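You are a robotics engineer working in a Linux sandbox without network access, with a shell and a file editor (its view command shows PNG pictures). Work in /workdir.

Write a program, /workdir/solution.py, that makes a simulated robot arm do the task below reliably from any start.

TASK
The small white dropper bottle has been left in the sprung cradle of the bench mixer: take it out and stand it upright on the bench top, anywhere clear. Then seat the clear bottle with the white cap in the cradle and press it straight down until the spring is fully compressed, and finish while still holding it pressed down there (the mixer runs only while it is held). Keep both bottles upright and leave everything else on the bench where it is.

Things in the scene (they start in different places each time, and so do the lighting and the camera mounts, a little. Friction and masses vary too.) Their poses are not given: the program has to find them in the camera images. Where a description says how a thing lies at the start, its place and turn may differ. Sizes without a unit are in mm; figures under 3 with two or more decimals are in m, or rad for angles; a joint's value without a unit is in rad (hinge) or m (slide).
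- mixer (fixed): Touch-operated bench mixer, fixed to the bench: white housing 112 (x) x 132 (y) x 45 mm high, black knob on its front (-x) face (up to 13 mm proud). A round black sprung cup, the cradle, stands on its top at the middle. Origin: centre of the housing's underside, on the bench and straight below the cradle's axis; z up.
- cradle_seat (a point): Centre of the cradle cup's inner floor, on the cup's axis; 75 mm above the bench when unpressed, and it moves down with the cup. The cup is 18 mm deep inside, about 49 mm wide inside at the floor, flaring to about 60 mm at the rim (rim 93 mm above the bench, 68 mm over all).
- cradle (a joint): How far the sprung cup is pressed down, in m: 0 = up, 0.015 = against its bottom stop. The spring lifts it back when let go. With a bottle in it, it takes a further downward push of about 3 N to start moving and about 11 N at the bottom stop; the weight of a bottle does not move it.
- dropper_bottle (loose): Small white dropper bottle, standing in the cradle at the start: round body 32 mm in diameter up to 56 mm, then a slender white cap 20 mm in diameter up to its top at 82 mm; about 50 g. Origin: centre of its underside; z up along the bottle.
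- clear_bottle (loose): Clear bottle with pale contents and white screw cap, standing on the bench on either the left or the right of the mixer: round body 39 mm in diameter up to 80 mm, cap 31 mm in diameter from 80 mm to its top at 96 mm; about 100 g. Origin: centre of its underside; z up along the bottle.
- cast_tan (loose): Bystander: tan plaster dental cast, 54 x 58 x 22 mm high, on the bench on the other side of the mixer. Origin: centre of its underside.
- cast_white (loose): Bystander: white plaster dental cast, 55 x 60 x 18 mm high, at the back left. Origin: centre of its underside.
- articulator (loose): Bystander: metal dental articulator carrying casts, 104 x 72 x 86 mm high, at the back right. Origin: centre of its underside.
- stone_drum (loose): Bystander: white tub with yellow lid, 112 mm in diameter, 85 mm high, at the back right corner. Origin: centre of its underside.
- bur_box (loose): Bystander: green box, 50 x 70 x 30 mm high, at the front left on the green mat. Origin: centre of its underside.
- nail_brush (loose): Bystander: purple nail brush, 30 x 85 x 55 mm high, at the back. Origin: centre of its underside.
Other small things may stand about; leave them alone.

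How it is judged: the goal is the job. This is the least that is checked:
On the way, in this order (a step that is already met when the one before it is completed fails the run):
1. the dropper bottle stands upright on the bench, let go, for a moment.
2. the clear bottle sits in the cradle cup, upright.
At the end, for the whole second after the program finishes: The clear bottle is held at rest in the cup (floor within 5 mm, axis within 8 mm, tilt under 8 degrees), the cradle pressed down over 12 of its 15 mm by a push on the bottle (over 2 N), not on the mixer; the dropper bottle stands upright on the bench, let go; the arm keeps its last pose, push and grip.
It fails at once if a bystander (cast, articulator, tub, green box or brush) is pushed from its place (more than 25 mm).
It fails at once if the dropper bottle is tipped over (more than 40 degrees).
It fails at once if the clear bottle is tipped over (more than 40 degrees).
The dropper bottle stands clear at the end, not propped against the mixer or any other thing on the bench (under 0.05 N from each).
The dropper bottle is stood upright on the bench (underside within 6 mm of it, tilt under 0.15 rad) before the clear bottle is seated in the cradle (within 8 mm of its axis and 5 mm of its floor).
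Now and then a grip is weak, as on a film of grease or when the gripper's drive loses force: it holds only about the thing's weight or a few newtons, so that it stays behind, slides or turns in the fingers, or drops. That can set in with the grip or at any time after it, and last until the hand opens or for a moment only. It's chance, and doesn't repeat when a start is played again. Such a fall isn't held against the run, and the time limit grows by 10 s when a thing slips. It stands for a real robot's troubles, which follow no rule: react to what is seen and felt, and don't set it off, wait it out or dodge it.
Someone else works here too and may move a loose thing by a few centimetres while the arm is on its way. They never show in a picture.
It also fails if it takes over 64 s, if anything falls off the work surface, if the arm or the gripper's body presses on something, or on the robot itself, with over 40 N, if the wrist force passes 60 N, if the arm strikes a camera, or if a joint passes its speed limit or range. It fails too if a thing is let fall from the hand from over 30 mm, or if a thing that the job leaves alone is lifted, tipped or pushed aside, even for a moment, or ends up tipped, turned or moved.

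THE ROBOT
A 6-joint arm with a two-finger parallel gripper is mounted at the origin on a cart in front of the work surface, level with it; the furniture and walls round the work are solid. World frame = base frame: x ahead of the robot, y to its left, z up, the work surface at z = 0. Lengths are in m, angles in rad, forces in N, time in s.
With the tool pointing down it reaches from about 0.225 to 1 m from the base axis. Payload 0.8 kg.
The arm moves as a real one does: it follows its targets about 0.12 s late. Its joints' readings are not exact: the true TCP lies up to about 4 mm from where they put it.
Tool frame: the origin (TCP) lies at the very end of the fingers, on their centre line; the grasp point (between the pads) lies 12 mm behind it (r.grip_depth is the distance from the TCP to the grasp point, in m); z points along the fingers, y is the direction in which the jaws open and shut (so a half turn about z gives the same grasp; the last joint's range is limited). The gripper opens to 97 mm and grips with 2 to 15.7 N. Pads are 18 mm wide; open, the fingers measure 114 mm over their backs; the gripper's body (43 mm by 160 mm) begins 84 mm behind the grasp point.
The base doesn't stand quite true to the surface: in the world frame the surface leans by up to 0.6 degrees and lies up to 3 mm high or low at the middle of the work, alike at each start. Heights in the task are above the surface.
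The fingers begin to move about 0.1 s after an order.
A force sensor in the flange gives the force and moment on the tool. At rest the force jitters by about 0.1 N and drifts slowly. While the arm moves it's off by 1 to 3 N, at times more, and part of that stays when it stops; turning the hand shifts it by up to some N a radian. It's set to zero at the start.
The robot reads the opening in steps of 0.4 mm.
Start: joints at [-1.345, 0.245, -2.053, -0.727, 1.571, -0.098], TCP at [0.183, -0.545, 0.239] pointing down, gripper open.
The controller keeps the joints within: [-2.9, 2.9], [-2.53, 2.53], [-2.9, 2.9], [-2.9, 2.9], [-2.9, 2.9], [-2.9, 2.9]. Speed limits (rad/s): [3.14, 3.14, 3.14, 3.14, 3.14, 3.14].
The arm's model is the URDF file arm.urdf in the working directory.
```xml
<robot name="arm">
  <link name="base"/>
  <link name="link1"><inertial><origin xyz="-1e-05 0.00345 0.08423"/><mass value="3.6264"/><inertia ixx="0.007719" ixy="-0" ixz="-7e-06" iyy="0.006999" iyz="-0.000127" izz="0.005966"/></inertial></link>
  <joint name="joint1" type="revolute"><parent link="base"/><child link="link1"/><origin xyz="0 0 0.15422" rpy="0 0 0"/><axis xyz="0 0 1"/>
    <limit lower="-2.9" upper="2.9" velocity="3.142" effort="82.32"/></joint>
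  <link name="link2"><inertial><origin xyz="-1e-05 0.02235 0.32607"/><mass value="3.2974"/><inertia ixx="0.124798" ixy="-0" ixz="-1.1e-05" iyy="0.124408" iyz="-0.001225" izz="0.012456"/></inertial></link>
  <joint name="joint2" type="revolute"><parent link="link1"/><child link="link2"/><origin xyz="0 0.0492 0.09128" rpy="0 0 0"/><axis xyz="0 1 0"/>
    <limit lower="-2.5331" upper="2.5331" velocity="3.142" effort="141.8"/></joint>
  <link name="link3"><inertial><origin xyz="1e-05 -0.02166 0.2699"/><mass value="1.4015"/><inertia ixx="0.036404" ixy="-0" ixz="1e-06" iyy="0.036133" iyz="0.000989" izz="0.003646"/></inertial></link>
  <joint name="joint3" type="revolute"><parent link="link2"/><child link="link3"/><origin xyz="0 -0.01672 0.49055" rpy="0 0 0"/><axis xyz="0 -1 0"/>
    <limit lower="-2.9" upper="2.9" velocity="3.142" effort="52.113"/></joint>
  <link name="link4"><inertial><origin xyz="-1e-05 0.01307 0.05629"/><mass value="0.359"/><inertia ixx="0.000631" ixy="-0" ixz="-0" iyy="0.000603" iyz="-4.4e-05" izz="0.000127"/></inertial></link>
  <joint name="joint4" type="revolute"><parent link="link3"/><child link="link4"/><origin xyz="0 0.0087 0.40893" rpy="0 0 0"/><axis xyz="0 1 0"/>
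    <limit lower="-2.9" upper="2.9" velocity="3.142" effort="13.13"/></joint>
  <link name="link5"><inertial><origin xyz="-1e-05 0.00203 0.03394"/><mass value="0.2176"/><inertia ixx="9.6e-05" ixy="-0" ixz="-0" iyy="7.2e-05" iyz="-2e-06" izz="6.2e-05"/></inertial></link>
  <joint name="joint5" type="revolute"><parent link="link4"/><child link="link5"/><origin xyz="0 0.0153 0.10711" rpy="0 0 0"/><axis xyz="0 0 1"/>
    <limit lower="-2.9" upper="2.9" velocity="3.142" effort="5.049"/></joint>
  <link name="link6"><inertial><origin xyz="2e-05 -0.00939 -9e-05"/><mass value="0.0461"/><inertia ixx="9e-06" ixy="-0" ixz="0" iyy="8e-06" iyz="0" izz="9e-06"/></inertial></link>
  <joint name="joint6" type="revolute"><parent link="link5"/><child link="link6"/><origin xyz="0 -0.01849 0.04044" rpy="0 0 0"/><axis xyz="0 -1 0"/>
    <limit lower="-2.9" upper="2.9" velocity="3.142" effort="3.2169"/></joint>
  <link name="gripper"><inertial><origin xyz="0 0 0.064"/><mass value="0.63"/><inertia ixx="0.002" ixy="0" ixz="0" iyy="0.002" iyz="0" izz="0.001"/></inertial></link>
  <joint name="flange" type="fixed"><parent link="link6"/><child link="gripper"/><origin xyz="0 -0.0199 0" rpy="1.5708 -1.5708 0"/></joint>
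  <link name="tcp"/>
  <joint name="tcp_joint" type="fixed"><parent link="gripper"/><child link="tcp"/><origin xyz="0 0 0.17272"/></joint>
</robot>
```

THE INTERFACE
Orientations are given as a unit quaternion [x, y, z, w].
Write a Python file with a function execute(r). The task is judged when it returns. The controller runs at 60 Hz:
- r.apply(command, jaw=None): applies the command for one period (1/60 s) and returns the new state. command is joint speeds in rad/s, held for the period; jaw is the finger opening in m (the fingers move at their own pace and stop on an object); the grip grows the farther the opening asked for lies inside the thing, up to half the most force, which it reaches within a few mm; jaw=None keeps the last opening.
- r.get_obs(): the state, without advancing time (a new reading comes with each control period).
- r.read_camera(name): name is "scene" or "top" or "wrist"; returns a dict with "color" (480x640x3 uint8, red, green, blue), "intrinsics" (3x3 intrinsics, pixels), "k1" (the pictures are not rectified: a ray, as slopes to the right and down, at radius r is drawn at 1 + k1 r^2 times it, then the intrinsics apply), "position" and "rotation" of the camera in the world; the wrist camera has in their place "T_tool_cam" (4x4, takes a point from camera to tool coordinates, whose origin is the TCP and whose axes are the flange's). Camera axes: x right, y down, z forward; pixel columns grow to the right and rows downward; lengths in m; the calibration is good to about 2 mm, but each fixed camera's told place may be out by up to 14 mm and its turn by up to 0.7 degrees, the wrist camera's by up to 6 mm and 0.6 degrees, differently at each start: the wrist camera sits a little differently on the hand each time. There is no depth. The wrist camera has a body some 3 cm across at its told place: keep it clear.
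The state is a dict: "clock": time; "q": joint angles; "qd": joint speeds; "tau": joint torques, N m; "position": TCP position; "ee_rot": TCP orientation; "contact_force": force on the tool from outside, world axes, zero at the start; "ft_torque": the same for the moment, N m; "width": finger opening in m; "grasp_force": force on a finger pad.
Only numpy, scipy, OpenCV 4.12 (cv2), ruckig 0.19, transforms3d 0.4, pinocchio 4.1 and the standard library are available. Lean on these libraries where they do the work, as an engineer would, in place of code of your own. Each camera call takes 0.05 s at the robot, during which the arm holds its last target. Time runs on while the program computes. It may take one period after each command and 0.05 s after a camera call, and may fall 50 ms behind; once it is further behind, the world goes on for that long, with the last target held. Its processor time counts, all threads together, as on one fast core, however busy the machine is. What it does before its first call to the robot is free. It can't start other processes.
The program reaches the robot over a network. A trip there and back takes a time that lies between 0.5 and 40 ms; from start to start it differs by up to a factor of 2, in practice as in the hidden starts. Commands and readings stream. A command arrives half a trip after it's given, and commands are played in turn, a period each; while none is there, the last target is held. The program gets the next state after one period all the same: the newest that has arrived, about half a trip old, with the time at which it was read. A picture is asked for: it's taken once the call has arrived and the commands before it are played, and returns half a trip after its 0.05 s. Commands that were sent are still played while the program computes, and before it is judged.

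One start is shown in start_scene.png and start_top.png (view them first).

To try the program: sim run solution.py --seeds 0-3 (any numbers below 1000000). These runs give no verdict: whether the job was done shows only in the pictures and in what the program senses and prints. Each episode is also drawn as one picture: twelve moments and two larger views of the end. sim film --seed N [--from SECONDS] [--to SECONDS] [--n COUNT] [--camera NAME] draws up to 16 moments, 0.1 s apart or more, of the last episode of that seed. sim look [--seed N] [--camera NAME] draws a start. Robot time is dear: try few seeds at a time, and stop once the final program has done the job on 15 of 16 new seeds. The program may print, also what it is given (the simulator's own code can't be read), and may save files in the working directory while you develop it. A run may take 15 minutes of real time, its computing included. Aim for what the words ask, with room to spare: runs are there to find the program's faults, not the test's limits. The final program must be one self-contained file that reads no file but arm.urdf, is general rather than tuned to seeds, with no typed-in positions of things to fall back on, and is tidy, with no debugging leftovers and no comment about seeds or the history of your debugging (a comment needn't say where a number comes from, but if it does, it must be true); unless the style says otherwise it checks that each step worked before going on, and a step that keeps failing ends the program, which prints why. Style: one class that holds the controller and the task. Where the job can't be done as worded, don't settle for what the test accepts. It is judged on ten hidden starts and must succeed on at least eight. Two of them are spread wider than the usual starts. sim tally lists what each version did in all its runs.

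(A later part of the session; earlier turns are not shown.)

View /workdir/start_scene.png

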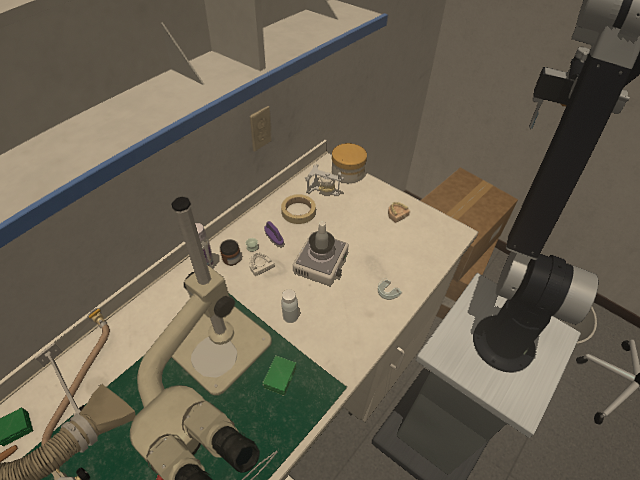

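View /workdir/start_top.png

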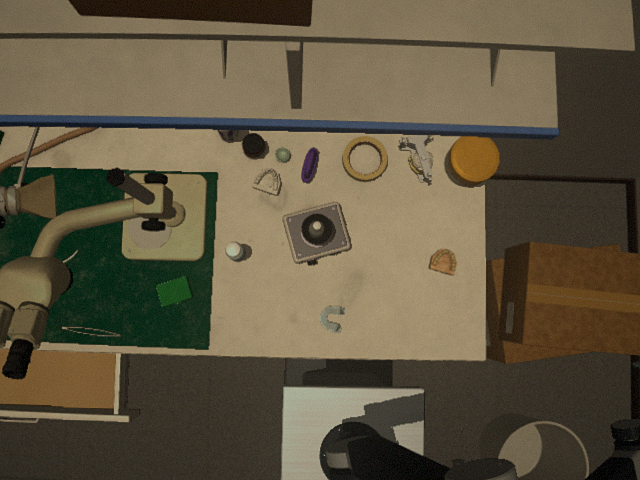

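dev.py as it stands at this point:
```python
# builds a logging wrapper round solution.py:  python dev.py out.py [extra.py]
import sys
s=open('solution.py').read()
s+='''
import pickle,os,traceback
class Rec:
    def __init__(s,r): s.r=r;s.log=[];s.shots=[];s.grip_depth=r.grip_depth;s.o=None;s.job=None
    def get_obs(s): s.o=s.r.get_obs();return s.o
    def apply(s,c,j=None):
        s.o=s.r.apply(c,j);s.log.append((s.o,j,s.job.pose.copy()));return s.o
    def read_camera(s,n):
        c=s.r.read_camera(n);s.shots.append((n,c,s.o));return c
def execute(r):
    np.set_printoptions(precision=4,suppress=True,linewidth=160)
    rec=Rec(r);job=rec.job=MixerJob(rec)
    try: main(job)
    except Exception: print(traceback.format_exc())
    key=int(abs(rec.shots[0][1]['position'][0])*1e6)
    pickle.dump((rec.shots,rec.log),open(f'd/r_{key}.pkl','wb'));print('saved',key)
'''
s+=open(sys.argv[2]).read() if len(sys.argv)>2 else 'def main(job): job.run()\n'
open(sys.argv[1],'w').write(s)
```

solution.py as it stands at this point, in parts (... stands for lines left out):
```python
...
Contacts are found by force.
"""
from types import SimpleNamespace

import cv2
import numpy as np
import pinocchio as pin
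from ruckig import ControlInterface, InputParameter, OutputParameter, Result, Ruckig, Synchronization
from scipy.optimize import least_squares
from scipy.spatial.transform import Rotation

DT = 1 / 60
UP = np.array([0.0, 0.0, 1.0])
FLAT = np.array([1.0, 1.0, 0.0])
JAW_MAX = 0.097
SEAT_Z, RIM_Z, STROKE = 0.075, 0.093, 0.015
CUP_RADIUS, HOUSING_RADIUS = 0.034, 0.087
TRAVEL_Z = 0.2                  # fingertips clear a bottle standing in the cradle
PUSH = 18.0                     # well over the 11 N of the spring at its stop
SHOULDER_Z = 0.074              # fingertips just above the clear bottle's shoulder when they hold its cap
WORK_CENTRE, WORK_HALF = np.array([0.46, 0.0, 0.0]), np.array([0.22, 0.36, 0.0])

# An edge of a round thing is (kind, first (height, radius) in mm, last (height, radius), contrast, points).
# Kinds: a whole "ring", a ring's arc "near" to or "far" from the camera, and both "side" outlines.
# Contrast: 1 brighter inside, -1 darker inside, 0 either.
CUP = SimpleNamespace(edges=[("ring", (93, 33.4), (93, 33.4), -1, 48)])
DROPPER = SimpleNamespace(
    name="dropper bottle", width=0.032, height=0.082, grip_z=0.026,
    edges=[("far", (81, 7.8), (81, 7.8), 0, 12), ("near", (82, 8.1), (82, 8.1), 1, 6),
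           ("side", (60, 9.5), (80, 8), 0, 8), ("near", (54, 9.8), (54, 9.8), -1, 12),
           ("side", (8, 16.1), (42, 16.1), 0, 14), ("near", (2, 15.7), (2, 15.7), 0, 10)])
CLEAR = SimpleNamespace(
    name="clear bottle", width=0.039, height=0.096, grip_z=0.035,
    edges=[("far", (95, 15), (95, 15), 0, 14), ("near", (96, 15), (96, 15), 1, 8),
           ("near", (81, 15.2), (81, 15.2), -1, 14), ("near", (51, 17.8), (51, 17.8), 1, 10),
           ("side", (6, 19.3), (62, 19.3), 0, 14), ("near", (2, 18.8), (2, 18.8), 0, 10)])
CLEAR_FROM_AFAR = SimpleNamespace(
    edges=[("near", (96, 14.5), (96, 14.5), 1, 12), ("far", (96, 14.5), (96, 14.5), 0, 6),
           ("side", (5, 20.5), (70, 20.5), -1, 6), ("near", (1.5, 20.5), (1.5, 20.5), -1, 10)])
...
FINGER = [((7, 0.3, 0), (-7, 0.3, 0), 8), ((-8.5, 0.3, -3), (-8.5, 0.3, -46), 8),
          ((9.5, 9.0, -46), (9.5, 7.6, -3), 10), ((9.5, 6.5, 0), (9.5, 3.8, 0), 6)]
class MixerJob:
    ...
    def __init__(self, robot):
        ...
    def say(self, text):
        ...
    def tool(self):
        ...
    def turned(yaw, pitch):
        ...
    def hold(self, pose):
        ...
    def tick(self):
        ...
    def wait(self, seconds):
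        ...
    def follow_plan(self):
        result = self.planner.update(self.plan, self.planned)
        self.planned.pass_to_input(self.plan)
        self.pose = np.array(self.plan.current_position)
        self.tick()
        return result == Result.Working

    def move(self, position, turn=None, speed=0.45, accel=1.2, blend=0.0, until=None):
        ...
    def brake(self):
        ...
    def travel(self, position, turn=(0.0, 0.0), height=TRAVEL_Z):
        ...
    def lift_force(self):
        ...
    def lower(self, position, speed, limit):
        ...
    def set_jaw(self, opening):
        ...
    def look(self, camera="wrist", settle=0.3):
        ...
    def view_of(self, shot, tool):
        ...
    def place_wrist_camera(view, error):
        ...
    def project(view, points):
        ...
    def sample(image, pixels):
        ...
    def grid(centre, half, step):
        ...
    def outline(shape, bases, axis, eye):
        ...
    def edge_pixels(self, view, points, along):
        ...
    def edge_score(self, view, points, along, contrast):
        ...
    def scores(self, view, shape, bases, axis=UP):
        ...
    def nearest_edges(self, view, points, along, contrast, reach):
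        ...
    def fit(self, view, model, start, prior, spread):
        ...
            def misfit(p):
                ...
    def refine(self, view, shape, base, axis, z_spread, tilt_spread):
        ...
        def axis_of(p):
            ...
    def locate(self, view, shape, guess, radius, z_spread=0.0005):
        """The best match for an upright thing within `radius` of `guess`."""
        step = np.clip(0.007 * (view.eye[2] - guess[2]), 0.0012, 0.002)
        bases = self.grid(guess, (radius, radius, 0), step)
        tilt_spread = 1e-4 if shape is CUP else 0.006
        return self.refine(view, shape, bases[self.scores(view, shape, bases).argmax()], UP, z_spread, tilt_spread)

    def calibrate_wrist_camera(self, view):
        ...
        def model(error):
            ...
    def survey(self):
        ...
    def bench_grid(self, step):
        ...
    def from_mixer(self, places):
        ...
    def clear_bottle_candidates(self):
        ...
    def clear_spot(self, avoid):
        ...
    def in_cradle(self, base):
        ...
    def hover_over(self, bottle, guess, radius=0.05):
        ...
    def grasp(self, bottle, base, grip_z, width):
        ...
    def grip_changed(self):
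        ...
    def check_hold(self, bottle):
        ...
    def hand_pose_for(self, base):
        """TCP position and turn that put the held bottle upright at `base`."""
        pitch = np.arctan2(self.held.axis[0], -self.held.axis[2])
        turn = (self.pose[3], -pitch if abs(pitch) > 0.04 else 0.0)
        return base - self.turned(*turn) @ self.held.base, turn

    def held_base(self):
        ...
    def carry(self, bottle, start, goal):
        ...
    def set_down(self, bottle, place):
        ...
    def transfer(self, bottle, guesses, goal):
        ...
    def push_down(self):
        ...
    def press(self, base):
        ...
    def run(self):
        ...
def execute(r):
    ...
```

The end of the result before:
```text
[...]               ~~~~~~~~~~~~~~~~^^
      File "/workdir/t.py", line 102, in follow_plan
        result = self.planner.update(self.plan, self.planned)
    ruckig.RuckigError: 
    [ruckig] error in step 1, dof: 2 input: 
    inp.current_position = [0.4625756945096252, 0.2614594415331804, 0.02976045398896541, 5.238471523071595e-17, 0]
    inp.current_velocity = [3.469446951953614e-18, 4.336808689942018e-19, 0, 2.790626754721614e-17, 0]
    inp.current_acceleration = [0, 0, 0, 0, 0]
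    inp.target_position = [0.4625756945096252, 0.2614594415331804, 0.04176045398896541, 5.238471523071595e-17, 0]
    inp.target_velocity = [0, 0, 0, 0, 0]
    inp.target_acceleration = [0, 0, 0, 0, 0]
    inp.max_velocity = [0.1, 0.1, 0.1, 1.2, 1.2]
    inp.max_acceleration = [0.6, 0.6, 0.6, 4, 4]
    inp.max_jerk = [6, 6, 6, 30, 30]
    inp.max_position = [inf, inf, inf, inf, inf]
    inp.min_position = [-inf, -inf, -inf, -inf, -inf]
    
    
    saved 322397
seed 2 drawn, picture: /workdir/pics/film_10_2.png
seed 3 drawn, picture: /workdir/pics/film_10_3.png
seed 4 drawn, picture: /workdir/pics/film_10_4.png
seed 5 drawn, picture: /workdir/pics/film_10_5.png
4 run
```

```bash
cd /workdir; python - <<'E'
s=open('solution.py').read()
s=s.replace("Result, Ruckig, Synchronization","Result, Ruckig, RuckigError, Synchronization")
s=s.replace('''        result = self.planner.update(self.plan, self.planned)
''','''        for _ in range(10):
            try:
                result = self.planner.update(self.plan, self.planned)
                break
            except RuckigError:     # it rejects a few borderline inputs; slightly different limits cure that
                self.plan.max_jerk = np.multiply(self.plan.max_jerk, 1.013)
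        else:
            raise RuntimeError("no motion could be planned")
''').replace("(93, 33.4), (93, 33.4)","(93, 33.15), (93, 33.15)").replace("1e-4 if shape is CUP else 0.006","1e-4 if shape is CUP else 0.01").replace("abs(pitch) > 0.04","abs(pitch) > 0.06")
open('solution.py','w').write(s)
E
python dev.py t.py; sim run t.py --seeds 6-9
```

```text
seed 6: ran (26.62 s, 0.68 s of it while the program computed)
  peaks (forces smoothed over 0.04 s; joint_speed as a share of its limit): {'wrist_N': 17.57, 'joint_speed': 0.39}
  printed:
    [  2.4 s] cradle at [0.5227 0.0348 0.0707] 0.99 mount [ 0.0012 -0.0016  0.0051  0.0009  0.0008  0.0054]
    [  2.4 s] spot [ 0.378  -0.03   -0.0043] room 0.071
    [  3.5 s] dropper bottle seen [0.5227 0.0339 0.0708] [-0.0023  0.0019  1.    ] 0.90
    [  4.8 s]   close look [0.5229 0.0336 0.0714] [0.0025 0.0023 1.    ] 0.89
    [  6.1 s]   in hand [-0.0003  0.      0.0256] was [-0.0005  0.      0.0267] [ 0.007  -0.01   -0.9999] 0.86 w 0.0318 g 7.8
    [  8.0 s]   in hand [-0.0001  0.0001  0.0257] was [-0.0003  0.      0.0256] [ 0.0014 -0.0111 -0.9999] 0.93 w 0.0318 g 7.8
    [  9.0 s]   touch True 0.0029
    [ 10.6 s] dropper bottle seen [ 0.3783 -0.0299 -0.004 ] [-0.0064  0.0017  1.    ] 0.86
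    [ 10.6 s] the dropper bottle stands on the bench
    [ 12.8 s] clear bottle seen [ 0.4937 -0.2589 -0.0043] [-0.0039  0.0029  1.    ] 0.89
    [ 14.2 s]   close look [ 0.4944 -0.2595 -0.0045] [-0.0098  0.0034  0.9999] 0.92
    [ 15.4 s]   in hand [0.     0.0003 0.0355] was [-0.0006  0.      0.0352] [-0.0104 -0.0094 -0.9999] 0.89 w 0.0383 g 7.8
    [ 17.6 s]   in hand [-0.      0.0004  0.035 ] was [0.     0.     0.0355] [-0.0072 -0.0124 -0.9999] 0.81 w 0.0383 g 7.8
    [ 19.3 s]   touch True -0.0013
    [ 20.9 s] clear bottle seen [0.5236 0.0347 0.0708] [-0.0056  0.0061  1.    ] 0.95
    [ 20.9 s] the clear bottle stands in the cradle
    [ 21.9 s]   close look [0.523  0.0345 0.0705] [-0.0006  0.0072  1.    ] 0.94
    [ 25.2 s] pushing with 18.2 N after 16.2 mm [ 0.0012  0.0002 -0.0162] 0.030685
    [ 25.3 s]   final [ 0.0004 -0.     -0.0163] [0.0013 0.0047 1.    ] 0.91
    [ 25.3 s] done: holding the cradle down
    saved 326690
seed 7: ran (27.17 s, 0.69 s of it while the program computed)
  peaks (forces smoothed over 0.04 s; joint_speed as a share of its limit): {'wrist_N': 18.11, 'joint_speed': 0.44}
  printed:
    [  2.2 s] cradle at [ 0.4738 -0.0176  0.0716] 0.99 mount [ 0.001   0.002   0.0023  0.0018 -0.0006  0.006 ]
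    [  2.2 s] spot [ 0.336  -0.093  -0.0034] room 0.070
    [  3.3 s] dropper bottle seen [ 0.4732 -0.0148  0.0717] [-0.0004  0.0087  1.    ] 0.90
    [  4.7 s]   close look [ 0.4734 -0.0147  0.0719] [0.0025 0.0091 1.    ] 0.87
    [  5.9 s]   in hand [0.0015 0.0003 0.0259] was [-0.0006 -0.      0.0269] [-0.0369 -0.0091 -0.9993] 0.89 w 0.0314 g 7.8
    [  7.8 s]   in hand [0.0028 0.0006 0.0276] was [0.0015 0.     0.0259] [-0.0742 -0.0124 -0.9971] 0.76 w 0.0314 g 7.8
    [  9.5 s]   touch True -0.0008
    [ 11.2 s] dropper bottle seen [ 0.3351 -0.0934 -0.0031] [-0.0034  0.0034  1.    ] 0.83
    [ 11.2 s] the dropper bottle stands on the bench
    [ 13.4 s] clear bottle seen [ 0.5266 -0.2646 -0.0034] [-0.0055  0.0026  1.    ] 0.90
    [ 14.9 s]   close look [ 0.5268 -0.2644 -0.0051] [-0.0097  0.0026  0.9999] 0.92
    [ 16.1 s]   in hand [-0.      0.      0.0372] was [-0.0007 -0.      0.0351] [-0.0127  0.0004 -0.9999] 0.88 w 0.0383 g 7.9
    [ 18.2 s]   in hand [-0.0002 -0.      0.0371] was [-0.      0.      0.0372] [-0.0099  0.0012 -0.9999] 0.90 w 0.0383 g 7.9
    [ 19.9 s]   touch True -0.0022
    [ 21.5 s] clear bottle seen [ 0.4746 -0.0178  0.0716] [-0.0044  0.0021  1.    ] 0.94
    [ 21.5 s] the clear bottle stands in the cradle
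    [ 22.6 s]   close look [ 0.4741 -0.0178  0.0707] [-0.0027  0.0042  1.    ] 0.91
    [ 25.7 s] pushing with 18.9 N after 15.6 mm [ 0.0013  0.     -0.0156] 0.030685
    [ 25.8 s]   final [ 0.0011 -0.0003 -0.0165] [-0.0017  0.0067  1.    ] 0.97
    [ 25.8 s] done: holding the cradle down
    saved 340737
seed 8: ran (27.39 s, 0.77 s of it while the program computed)
  peaks (forces smoothed over 0.04 s; joint_speed as a share of its limit): {'wrist_N': 19.85, 'joint_speed': 0.4}; upsets: ['clear_bottle was moved 16 mm at 12.4 s']
  printed:
    [  2.3 s] cradle at [ 0.4516 -0.0188  0.0724] 0.98 mount [ 0.0025  0.0021  0.0021 -0.     -0.0009 -0.0048]
    [  2.3 s] spot [ 0.387  -0.162  -0.0026] room 0.070
    [  3.5 s] dropper bottle seen [ 0.449  -0.02    0.0724] [0.0099 0.0006 1.    ] 0.89
    [  4.8 s]   close look [ 0.4489 -0.0199  0.0724] [0.0126 0.0009 0.9999] 0.89
    [  6.0 s]   in hand [-0.0004  0.0002  0.0267] was [-0.0005 -0.      0.0269] [ 0.0071 -0.0021 -1.    ] 0.89 w 0.0318 g 7.8
    [  8.0 s]   in hand [-0.0004  0.0001  0.0267] was [-0.0004  0.      0.0267] [ 0.0055 -0.0008 -1.    ] 0.91 w 0.0318 g 7.8
    [  9.1 s]   touch True 0.0014
    [ 10.6 s] dropper bottle seen [ 0.3876 -0.1631 -0.0025] [0.0049 0.0008 1.    ] 0.85
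    [ 10.6 s] the dropper bottle stands on the bench
    [ 13.1 s] clear bottle seen [ 0.5229  0.1941 -0.0047] [0.0142 0.0268 0.9995] 0.96
    [ 14.7 s]   close look [ 0.5238  0.1939 -0.007 ] [0.0068 0.0283 0.9996] 0.97
    [ 15.9 s]   in hand [0.0004 0.0014 0.0397] was [ 0.0006 -0.      0.0352] [ 0.0056 -0.0236 -0.9997] 0.94 w 0.0379 g 7.8
    [ 17.9 s]   in hand [0.0004 0.0014 0.0396] was [0.0004 0.     0.0397] [ 0.0057 -0.0237 -0.9994] 0.95 w 0.0379 g 7.8
    [ 19.6 s]   touch True -0.0023
    [ 21.2 s] clear bottle seen [ 0.4527 -0.0205  0.0722] [0.0063 0.0257 0.9996] 0.96
    [ 21.2 s] the clear bottle stands in the cradle
    [ 22.3 s]   close look [ 0.4518 -0.0205  0.071 ] [0.0114 0.0254 0.9996] 0.97
    [ 26.0 s] pushing with 19.6 N after 18.8 mm [ 0.0011 -0.0002 -0.0188] 0.030685
    [ 26.0 s]   final [ 0.0008 -0.0009 -0.0169] [0.0109 0.0092 0.9999] 0.97
    [ 26.0 s] done: holding the cradle down
    saved 321089
seed 9: ran (27.43 s, 0.57 s of it while the program computed)
  peaks (forces smoothed over 0.04 s; joint_speed as a share of its limit): {'wrist_N': 17.33, 'joint_speed': 0.38}; upsets: ['clear_bottle was moved 22 mm at 12.2 s']
  printed:
    [  2.3 s] cradle at [0.52   0.0152 0.0716] 0.99 mount [ 0.0012 -0.0022  0.0024 -0.0011 -0.0007  0.0012]
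    [  2.3 s] spot [ 0.396  -0.084  -0.0034] room 0.071
    [  3.4 s] dropper bottle seen [0.5211 0.0184 0.0715] [-0.0053  0.0003  1.    ] 0.92
    [  4.7 s]   close look [0.5207 0.0184 0.0719] [-0.0029  0.0004  1.    ] 0.90
    [  6.1 s]   in hand [ 0.0012 -0.0002  0.0252] was [ 0.0007 -0.      0.0258] [-0.0039  0.0002 -1.    ] 0.84 w 0.0318 g 7.9
    [  8.0 s]   in hand [ 0.0012 -0.      0.0254] was [ 0.0012 -0.      0.0252] [-0.006  -0.0014 -1.    ] 0.85 w 0.0318 g 7.9
    [  9.0 s]   touch True 0.0022
    [ 10.6 s] dropper bottle seen [ 0.3974 -0.0842 -0.0028] [-0.0115 -0.0042  0.9999] 0.84
    [ 10.6 s] the dropper bottle stands on the bench
    [ 12.9 s] clear bottle seen [ 0.3688  0.1821 -0.0036] [0.0039 0.0235 0.9997] 0.91
    [ 13.7 s] clear bottle seen [ 0.3694  0.182  -0.0038] [-0.      0.0244  0.9997] 0.97
    [ 15.1 s]   close look [ 0.3688  0.1819 -0.0048] [-0.0012  0.0246  0.9997] 0.90
    [ 16.4 s]   in hand [0.0002 0.0008 0.0369] was [ 0.0001 -0.      0.0355] [-0.0048 -0.0176 -0.9998] 0.86 w 0.0383 g 7.8
    [ 18.3 s]   in hand [0.0001 0.0009 0.0371] was [0.0002 0.     0.0369] [-0.0042 -0.0191 -0.9997] 0.89 w 0.0383 g 7.8
    [ 20.1 s]   touch True -0.0024
    [ 21.7 s] clear bottle seen [0.5216 0.0143 0.0709] [-0.0001  0.0226  0.9997] 0.98
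    [ 21.7 s] the clear bottle stands in the cradle
    [ 22.8 s]   close look [0.5208 0.0143 0.0708] [0.0017 0.0218 0.9998] 0.90
    [ 26.0 s] pushing with 17.6 N after 16.2 mm [ 0.0011  0.0004 -0.0162] 0.030685
    [ 26.1 s]   final [ 0.0009 -0.0001 -0.0163] [0.0053 0.0048 1.    ] 0.92
    [ 26.1 s] done: holding the cradle down
    saved 325081
seed 6 drawn, picture: /workdir/pics/film_14_6.png
seed 7 drawn, picture: /workdir/pics/film_14_7.png
seed 8 drawn, picture: /workdir/pics/film_14_8.png
seed 9 drawn, picture: /workdir/pics/film_14_9.png
4 run
```

View /workdir/pics/film_14_8.png

```bash
cd /workdir; sim run t.py --seeds 10-17 > o.txt; grep -v -E "spot|close look|stands|saved|drawn" o.txt
```

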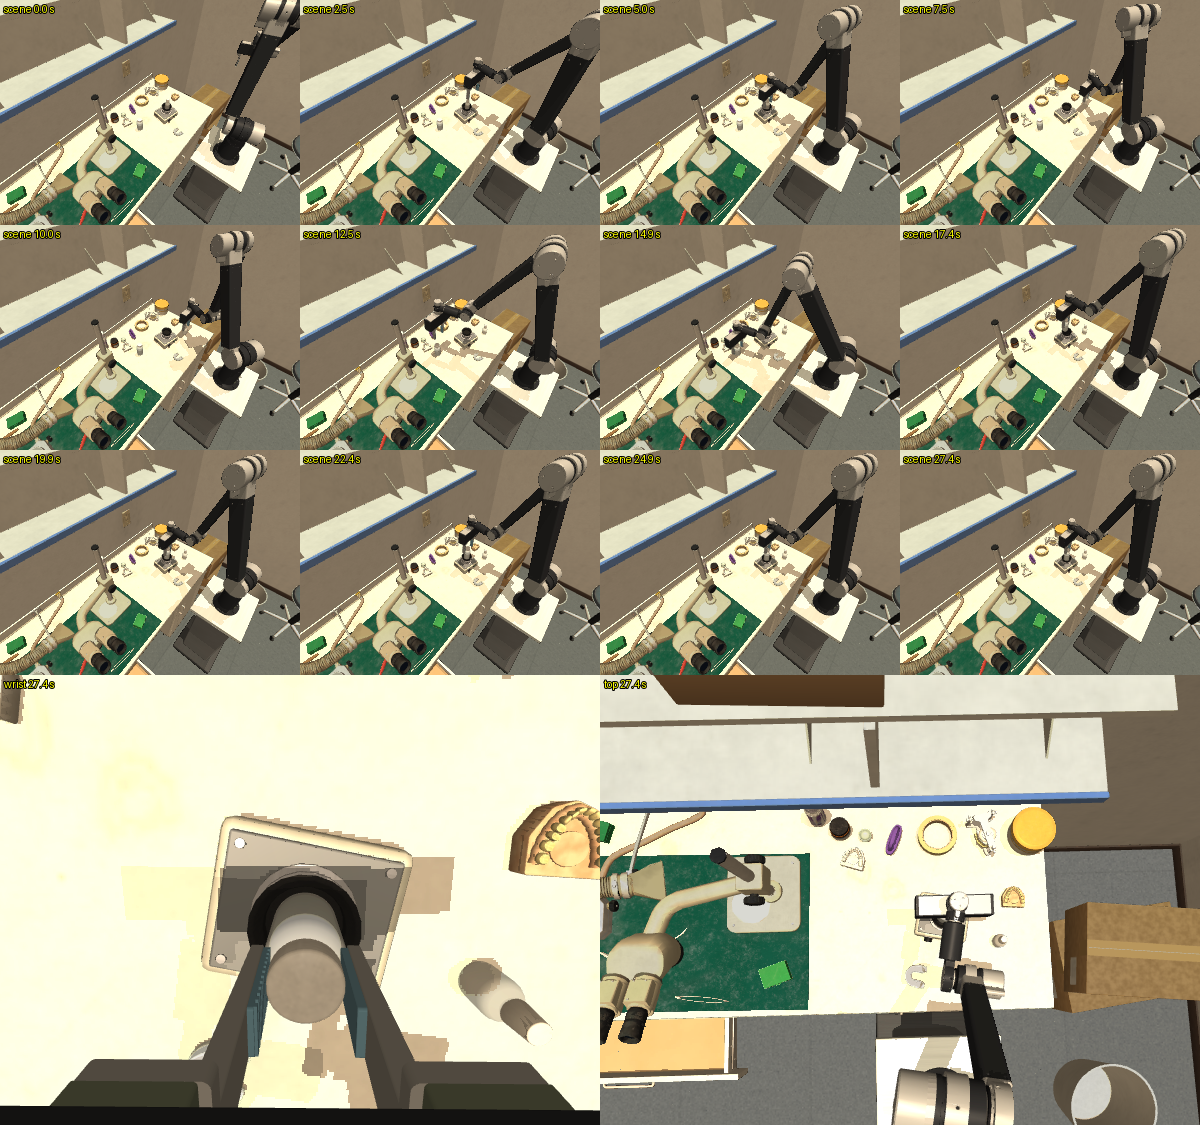

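```text
seed 10: ran (25.86 s, 0.55 s of it while the program computed)
  peaks (forces smoothed over 0.04 s; joint_speed as a share of its limit): {'wrist_N': 17.43, 'joint_speed': 0.42}
  printed:
    [  2.1 s] cradle at [ 0.4994 -0.0696  0.0713] 0.99 mount [ 0.0044  0.004  -0.0023 -0.      0.0011  0.0068]
    [  3.2 s] dropper bottle seen [ 0.4992 -0.0727  0.0716] [-0.0057  0.0026  1.    ] 0.81
    [  5.8 s]   in hand [-0.0005  0.0001  0.0255] was [-0.0009  0.      0.0267] [ 0.0027 -0.0017 -1.    ] 0.80 w 0.0318 g 7.8
    [  7.8 s]   in hand [-0.0007  0.0001  0.0259] was [-0.0005  0.      0.0255] [-0.0001 -0.0012 -1.    ] 0.88 w 0.0318 g 7.8
    [  8.8 s]   touch True 0.0027
    [ 10.3 s] dropper bottle seen [ 0.3458 -0.0992 -0.0029] [-0.0105 -0.0018  0.9999] 0.81
    [ 12.3 s] clear bottle seen [ 0.4436 -0.2147 -0.0038] [-0.005  -0.0129  0.9999] 0.89
    [ 15.0 s]   in hand [-0.0001 -0.0001  0.0358] was [-0.0006  0.      0.0353] [-0.0136  0.0051 -0.9999] 0.90 w 0.0379 g 7.8
    [ 16.8 s]   in hand [ 0.     -0.0001  0.0357] was [-0.0001 -0.      0.0358] [-0.0142  0.0051 -0.9999] 0.92 w 0.0379 g 7.8
    [ 18.5 s]   touch True -0.0016
    [ 20.1 s] clear bottle seen [ 0.5005 -0.0694  0.0712] [-0.0038 -0.0123  0.9999] 0.92
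    [ 24.4 s] pushing with 16.7 N after 16.3 mm [ 0.001  -0.0004 -0.0163] 0.030685
    [ 24.5 s]   final [ 0.0011 -0.0012 -0.0159] [-0.0113  0.0157  0.9998] 0.93
    [ 24.5 s] done: holding the cradle down
seed 11: ran (26.12 s, 0.61 s of it while the program computed)
  peaks (forces smoothed over 0.04 s; joint_speed as a share of its limit): {'wrist_N': 18.42, 'joint_speed': 0.37}
  printed:
    [  2.1 s] cradle at [ 0.4823 -0.0931  0.0716] 0.99 mount [ 0.0056 -0.0014 -0.0013  0.0006 -0.0027 -0.0025]
    [  3.3 s] dropper bottle seen [ 0.4799 -0.0898  0.0716] [ 0.0025 -0.0011  1.    ] 0.74
    [  5.8 s]   in hand [-0.0002 -0.0001  0.0244] was [-0.0004 -0.      0.0267] [ 0.017   0.0034 -0.9999] 0.77 w 0.0318 g 7.9
    [  7.8 s]   in hand [-0.0005  0.      0.0254] was [-0.0002 -0.      0.0244] [ 0.009   0.0018 -1.    ] 0.84 w 0.0318 g 7.9
    [  9.0 s]   touch True 0.0010
    [ 10.6 s] dropper bottle seen [ 0.4358  0.0568 -0.003 ] [-0.0004 -0.0005  1.    ] 0.79
    [ 12.9 s] clear bottle seen [ 0.4685 -0.216  -0.0036] [-0.0034  0.0104  0.9999] 0.89
    [ 15.4 s]   in hand [ 0.0002 -0.0004  0.0519] was [-0.0004 -0.      0.0511] [-0.0117  0.0052 -0.9999] 0.90 w 0.0379 g 7.8
    [ 17.2 s]   in hand [ 0.0002 -0.0005  0.0517] was [ 0.0002 -0.      0.0519] [-0.0103  0.0063 -0.9999] 0.92 w 0.0379 g 7.8
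    [ 18.8 s]   touch True -0.0011
    [ 20.4 s] clear bottle seen [ 0.4834 -0.0932  0.0717] [-0.0056  0.0174  0.9998] 0.92
    [ 24.8 s] pushing with 18.5 N after 16.0 mm [ 0.0012 -0.0005 -0.016 ] 0.030685
    [ 24.8 s]   final [ 0.0015 -0.     -0.0154] [-0.0022  0.0177  0.9998] 0.91
    [ 24.8 s] done: holding the cradle down
seed 12: ran (27.04 s, 0.68 s of it while the program computed)
  peaks (forces smoothed over 0.04 s; joint_speed as a share of its limit): {'wrist_N': 18.33, 'joint_speed': 0.4}
  printed:
    [  2.5 s] cradle at [0.4975 0.0799 0.0709] 0.99 mount [-0.0008  0.0003  0.0046  0.0002  0.0022  0.001 ]
    [  3.6 s] dropper bottle seen [0.4964 0.0774 0.071 ] [-0.0012 -0.0083  1.    ] 0.88
    [  6.2 s]   in hand [-0.0004 -0.0004  0.0254] was [-0.0007  0.      0.0268] [ 0.0078  0.0079 -0.9999] 0.87 w 0.0318 g 7.9
    [  8.1 s]   in hand [-0.0006 -0.0001  0.0261] was [-0.0004 -0.      0.0254] [ 0.0048  0.0061 -0.9999] 0.88 w 0.0318 g 7.8
    [  9.2 s]   touch True 0.0015
    [ 10.8 s] dropper bottle seen [ 0.3696  0.1723 -0.0039] [-0.0028 -0.0107  0.9999] 0.82
    [ 13.3 s] clear bottle seen [ 0.4675 -0.1749 -0.0041] [ 0.0105 -0.0243  0.9996] 0.98
    [ 16.0 s]   in hand [-0.     -0.0009  0.0357] was [0.0004 0.     0.0352] [ 0.0108  0.02   -0.9997] 0.94 w 0.0383 g 7.8
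    [ 18.1 s]   in hand [-0.     -0.0009  0.0358] was [-0.     -0.      0.0357] [ 0.0104  0.0208 -0.9995] 0.89 w 0.0383 g 7.8
    [ 19.8 s]   touch True -0.0021
    [ 21.4 s] clear bottle seen [0.4986 0.0813 0.0707] [ 0.0151 -0.0213  0.9997] 0.96
    [ 25.7 s] pushing with 17.9 N after 16.1 mm [ 0.0015 -0.0009 -0.0161] 0.030685
    [ 25.7 s]   final [ 0.0006  0.0005 -0.0167] [ 0.0252 -0.0168  0.9995] 0.94
    [ 25.7 s] done: holding the cradle down
seed 13: ran (27.53 s, 0.6 s of it while the program computed)
  peaks (forces smoothed over 0.04 s; joint_speed as a share of its limit): {'wrist_N': 19.16, 'joint_speed': 0.41}; upsets: ['clear_bottle was moved 32 mm at 1.1 s']
  printed:
    [  2.3 s] cradle at [0.4924 0.0011 0.0718] 0.97 mount [ 0.0014 -0.0028  0.0035 -0.0015 -0.0014 -0.0015]
    [  3.4 s] dropper bottle seen [0.4886 0.0001 0.072 ] [-0.0074  0.0004  1.    ] 0.84
    [  6.1 s]   in hand [ 0.0014 -0.0001  0.0251] was [ 0.0009 -0.      0.0259] [-0.006  -0.0015 -1.    ] 0.69 w 0.0318 g 7.9
    [  8.0 s]   in hand [ 0.0013 -0.0001  0.0258] was [ 0.0014 -0.      0.0251] [-0.009  -0.0007 -1.    ] 0.81 w 0.0318 g 7.9
    [  9.1 s]   touch True 0.0019
    [ 10.7 s] dropper bottle seen [ 0.3553 -0.0785 -0.0026] [-0.0145 -0.0013  0.9999] 0.76
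    [ 12.7 s] clear bottle seen [ 0.4559 -0.2353 -0.0038] [ 0.0229 -0.0147  0.9996] 0.81
    [ 13.5 s] clear bottle seen [ 0.4566 -0.2355 -0.0033] [ 0.0168 -0.0146  0.9998] 0.94
    [ 16.1 s]   in hand [-0.0007 -0.0008  0.0366] was [-0.      0.      0.0353] [ 0.0153  0.0152 -0.9998] 0.91 w 0.0386 g 7.8
    [ 18.1 s]   in hand [-0.0008 -0.0008  0.0364] was [-0.0007 -0.      0.0366] [ 0.0177  0.0139 -0.9996] 0.90 w 0.0386 g 7.8
    [ 19.9 s]   touch True -0.0023
    [ 21.5 s] clear bottle seen [0.494  0.0016 0.0716] [ 0.0216 -0.0112  0.9997] 0.91
    [ 26.1 s] pushing with 19.3 N after 19.0 mm [ 0.0009 -0.0003 -0.019 ] 0.030685
    [ 26.2 s]   final [ 0.0007  0.0006 -0.0171] [ 0.0285 -0.003   0.9996] 0.89
    [ 26.2 s] done: holding the cradle down
seed 14: ran (32.45 s, 0.64 s of it while the program computed)
  peaks (forces smoothed over 0.04 s; joint_speed as a share of its limit): {'wrist_N': 19.4, 'joint_speed': 0.4}
  printed:
    [  2.2 s] cradle at [ 0.4511 -0.0492  0.0723] 0.98 mount [ 0.0036 -0.0012  0.0017  0.      0.0007  0.0031]
    [  3.4 s] dropper bottle seen [ 0.455  -0.0473  0.0723] [ 0.0059 -0.0037  1.    ] 0.89
    [  5.9 s]   in hand [-0.0008 -0.0001  0.0261] was [-0.0008 -0.      0.0268] [ 0.015   0.0038 -0.9999] 0.87 w 0.0318 g 7.8
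    [  7.8 s]   in hand [-0.001  -0.0001  0.0268] was [-0.0008 -0.      0.0261] [ 0.01    0.0048 -0.9999] 0.88 w 0.0318 g 7.8
    [  8.9 s]   touch True 0.0017
    [ 10.4 s] dropper bottle seen [ 0.3463 -0.1658 -0.0026] [-0.001   0.0014  1.    ] 0.76
    [ 13.0 s] clear bottle seen [ 0.5151  0.2567 -0.0032] [ 0.0367 -0.0029  0.9993] 0.88
    [ 15.8 s]   in hand [-0.0003  0.0001  0.0398] was [0.0019 0.     0.035 ] [ 0.0317 -0.0019 -0.9995] 0.82 w 0.0383 g 7.8
    [ 18.1 s]   in hand [-0.0003  0.0002  0.0396] was [-0.0003  0.      0.0398] [ 0.0334 -0.0029 -0.9994] 0.89 w 0.0383 g 7.8
    [ 19.8 s]   touch True -0.0021
    [ 21.4 s] clear bottle seen [ 0.4524 -0.0492  0.0714] [ 0.0344 -0.0017  0.9994] 0.94
    [ 24.5 s] pushing with -1.3 N after 14.7 mm [-0.0022  0.0005 -0.0147] 0.037544
    [ 26.5 s] clear bottle seen [ 0.4533 -0.0463  0.0713] [ 0.0259 -0.0214  0.9994] 0.93
    [ 31.0 s] pushing with 19.4 N after 18.5 mm [ 0.001  -0.0003 -0.0185] 0.030685
    [ 31.1 s]   final [ 0.0019  0.0026 -0.0174] [ 0.0357 -0.0002  0.9994] 0.93
    [ 31.1 s] done: holding the cradle down
seed 15: ran (27.06 s, 0.58 s of it while the program computed)
  peaks (forces smoothed over 0.04 s; joint_speed as a share of its limit): {'wrist_N': 20.83, 'joint_speed': 0.46}
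  printed:
    [  2.3 s] cradle at [0.4784 0.0163 0.0715] 0.99 mount [-0.0004  0.0055  0.0043  0.0051  0.0015  0.0022]
    [  3.4 s] dropper bottle seen [0.4785 0.0125 0.0715] [ 0.012  -0.0046  0.9999] 0.92
    [  5.9 s]   in hand [-0.0004 -0.0002  0.0267] was [-0.0002 -0.      0.0268] [ 0.0146  0.0064 -0.9999] 0.84 w 0.0318 g 7.8
    [  7.9 s]   in hand [-0.0003 -0.0003  0.0262] was [-0.0004 -0.      0.0267] [ 0.0143  0.0074 -0.9998] 0.93 w 0.0318 g 7.8
    [  9.0 s]   touch True 0.0024
    [ 10.5 s] dropper bottle seen [ 0.3337 -0.0479 -0.0028] [ 0.0053 -0.006   1.    ] 0.84
    [ 12.6 s] clear bottle seen [ 0.4471 -0.2354 -0.0034] [0.0372 0.0011 0.9993] 0.98
    [ 15.5 s]   in hand [-0.0013  0.      0.0362] was [ 0.0003 -0.      0.0355] [ 0.0346 -0.0001 -0.9994] 0.94 w 0.0379 g 7.8
    [ 17.6 s]   in hand [-0.0013  0.      0.036 ] was [-0.0013  0.      0.0362] [ 0.0367 -0.0004 -0.9993] 0.93 w 0.0379 g 7.8
    [ 19.3 s]   touch True -0.0018
    [ 20.9 s] clear bottle seen [0.4793 0.0167 0.0714] [0.0384 0.0053 0.9992] 0.97
    [ 25.6 s] pushing with 19.6 N after 17.8 mm [ 0.0011 -0.0002 -0.0178] 0.030685
    [ 25.7 s]   final [ 0.0004  0.0002 -0.0163] [0.0445 0.0059 0.999 ] 0.99
    [ 25.7 s] done: holding the cradle down
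seed 16: ran (27.58 s, 0.75 s of it while the program computed)
  peaks (forces smoothed over 0.04 s; joint_speed as a share of its limit): {'wrist_N': 19.37, 'joint_speed': 0.39}; upsets: ['clear_bottle was moved 20 mm at 1.3 s']
  printed:
    [  2.4 s] cradle at [0.521  0.0307 0.0709] 0.99 mount [ 0.0041  0.0012  0.0039  0.0008 -0.0008 -0.0014]
    [  3.5 s] dropper bottle seen [0.522  0.0264 0.071 ] [-0.0027  0.0052  1.    ] 0.88
    [  6.1 s]   in hand [-0.0004  0.0001  0.0261] was [-0.0006  0.      0.0266] [ 0.0028 -0.0073 -1.    ] 0.93 w 0.0314 g 7.8
    [  8.0 s]   in hand [0.0001 0.0001 0.0275] was [-0.0004  0.      0.0261] [-0.0017 -0.0125 -0.9999] 0.86 w 0.0314 g 7.8
    [  9.1 s]   touch True 0.0026
    [ 10.6 s] dropper bottle seen [ 0.3811 -0.0431 -0.004 ] [-0.0077  0.0121  0.9999] 0.82
    [ 12.6 s] clear bottle seen [ 0.5193 -0.1694 -0.0044] [ 0.038  -0.0039  0.9993] 0.94
    [ 13.4 s] clear bottle seen [ 0.5202 -0.1696 -0.004 ] [ 0.0349 -0.0017  0.9994] 0.90
    [ 16.0 s]   in hand [-0.0001 -0.0001  0.0366] was [0.0011 0.     0.0352] [ 0.0245  0.0036 -0.9997] 0.92 w 0.0383 g 7.9
    [ 18.0 s]   in hand [-0.0007  0.      0.0363] was [-0.0001 -0.      0.0366] [ 0.0341  0.0012 -0.9994] 0.93 w 0.0383 g 7.9
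    [ 19.8 s]   touch True -0.0020
    [ 21.4 s] clear bottle seen [0.522  0.0307 0.0708] [0.0376 0.0016 0.9993] 0.96
    [ 26.1 s] pushing with 20.2 N after 19.2 mm [ 0.001  -0.0001 -0.0192] 0.032129
    [ 26.2 s]   final [ 0.0016 -0.0003 -0.0165] [0.0409 0.0025 0.9992] 0.96
    [ 26.2 s] done: holding the cradle down
seed 17: ran (26.91 s, 0.74 s of it while the program computed)
  peaks (forces smoothed over 0.04 s; joint_speed as a share of its limit): {'wrist_N': 19.58, 'joint_speed': 0.43}
  printed:
    [  2.3 s] cradle at [ 0.4935 -0.0169  0.0712] 0.99 mount [-0.0024  0.001   0.0048 -0.     -0.0007 -0.0055]
    [  3.5 s] dropper bottle seen [ 0.4916 -0.0185  0.0712] [0.0028 0.0116 0.9999] 0.85
    [  6.3 s]   in hand [ 0.0009 -0.      0.025 ] was [ 0.0008 -0.      0.026 ] [ 0.0122 -0.0078 -0.9999] 0.81 w 0.0318 g 7.8
    [  8.2 s]   in hand [ 0.001  -0.      0.0248] was [ 0.0009 -0.      0.025 ] [ 0.011  -0.0085 -0.9999] 0.83 w 0.0318 g 7.8
    [  9.2 s]   touch True 0.0031
    [ 10.7 s] dropper bottle seen [ 0.3459 -0.0696 -0.0036] [-0.      0.0088  1.    ] 0.91
    [ 12.9 s] clear bottle seen [ 0.5172 -0.2484 -0.0041] [ 0.0239 -0.0182  0.9995] 0.90
    [ 15.5 s]   in hand [ 0.0003 -0.0008  0.0365] was [0.0011 0.     0.0352] [ 0.0149  0.0144 -0.9998] 0.85 w 0.0379 g 7.8
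    [ 17.6 s]   in hand [ 0.0001 -0.0008  0.0363] was [ 0.0003 -0.      0.0365] [ 0.0193  0.013  -0.9996] 0.88 w 0.0379 g 7.8
    [ 19.3 s]   touch True -0.0017
    [ 20.9 s] clear bottle seen [ 0.4946 -0.0163  0.0707] [ 0.0258 -0.0157  0.9995] 0.94
    [ 25.5 s] pushing with 19.4 N after 18.9 mm [ 0.001  -0.0003 -0.0189] 0.030685
    [ 25.6 s]   final [ 0.0006  0.0007 -0.0161] [ 0.0328 -0.0036  0.9995] 0.88
    [ 25.6 s] done: holding the cradle down
8 run
```

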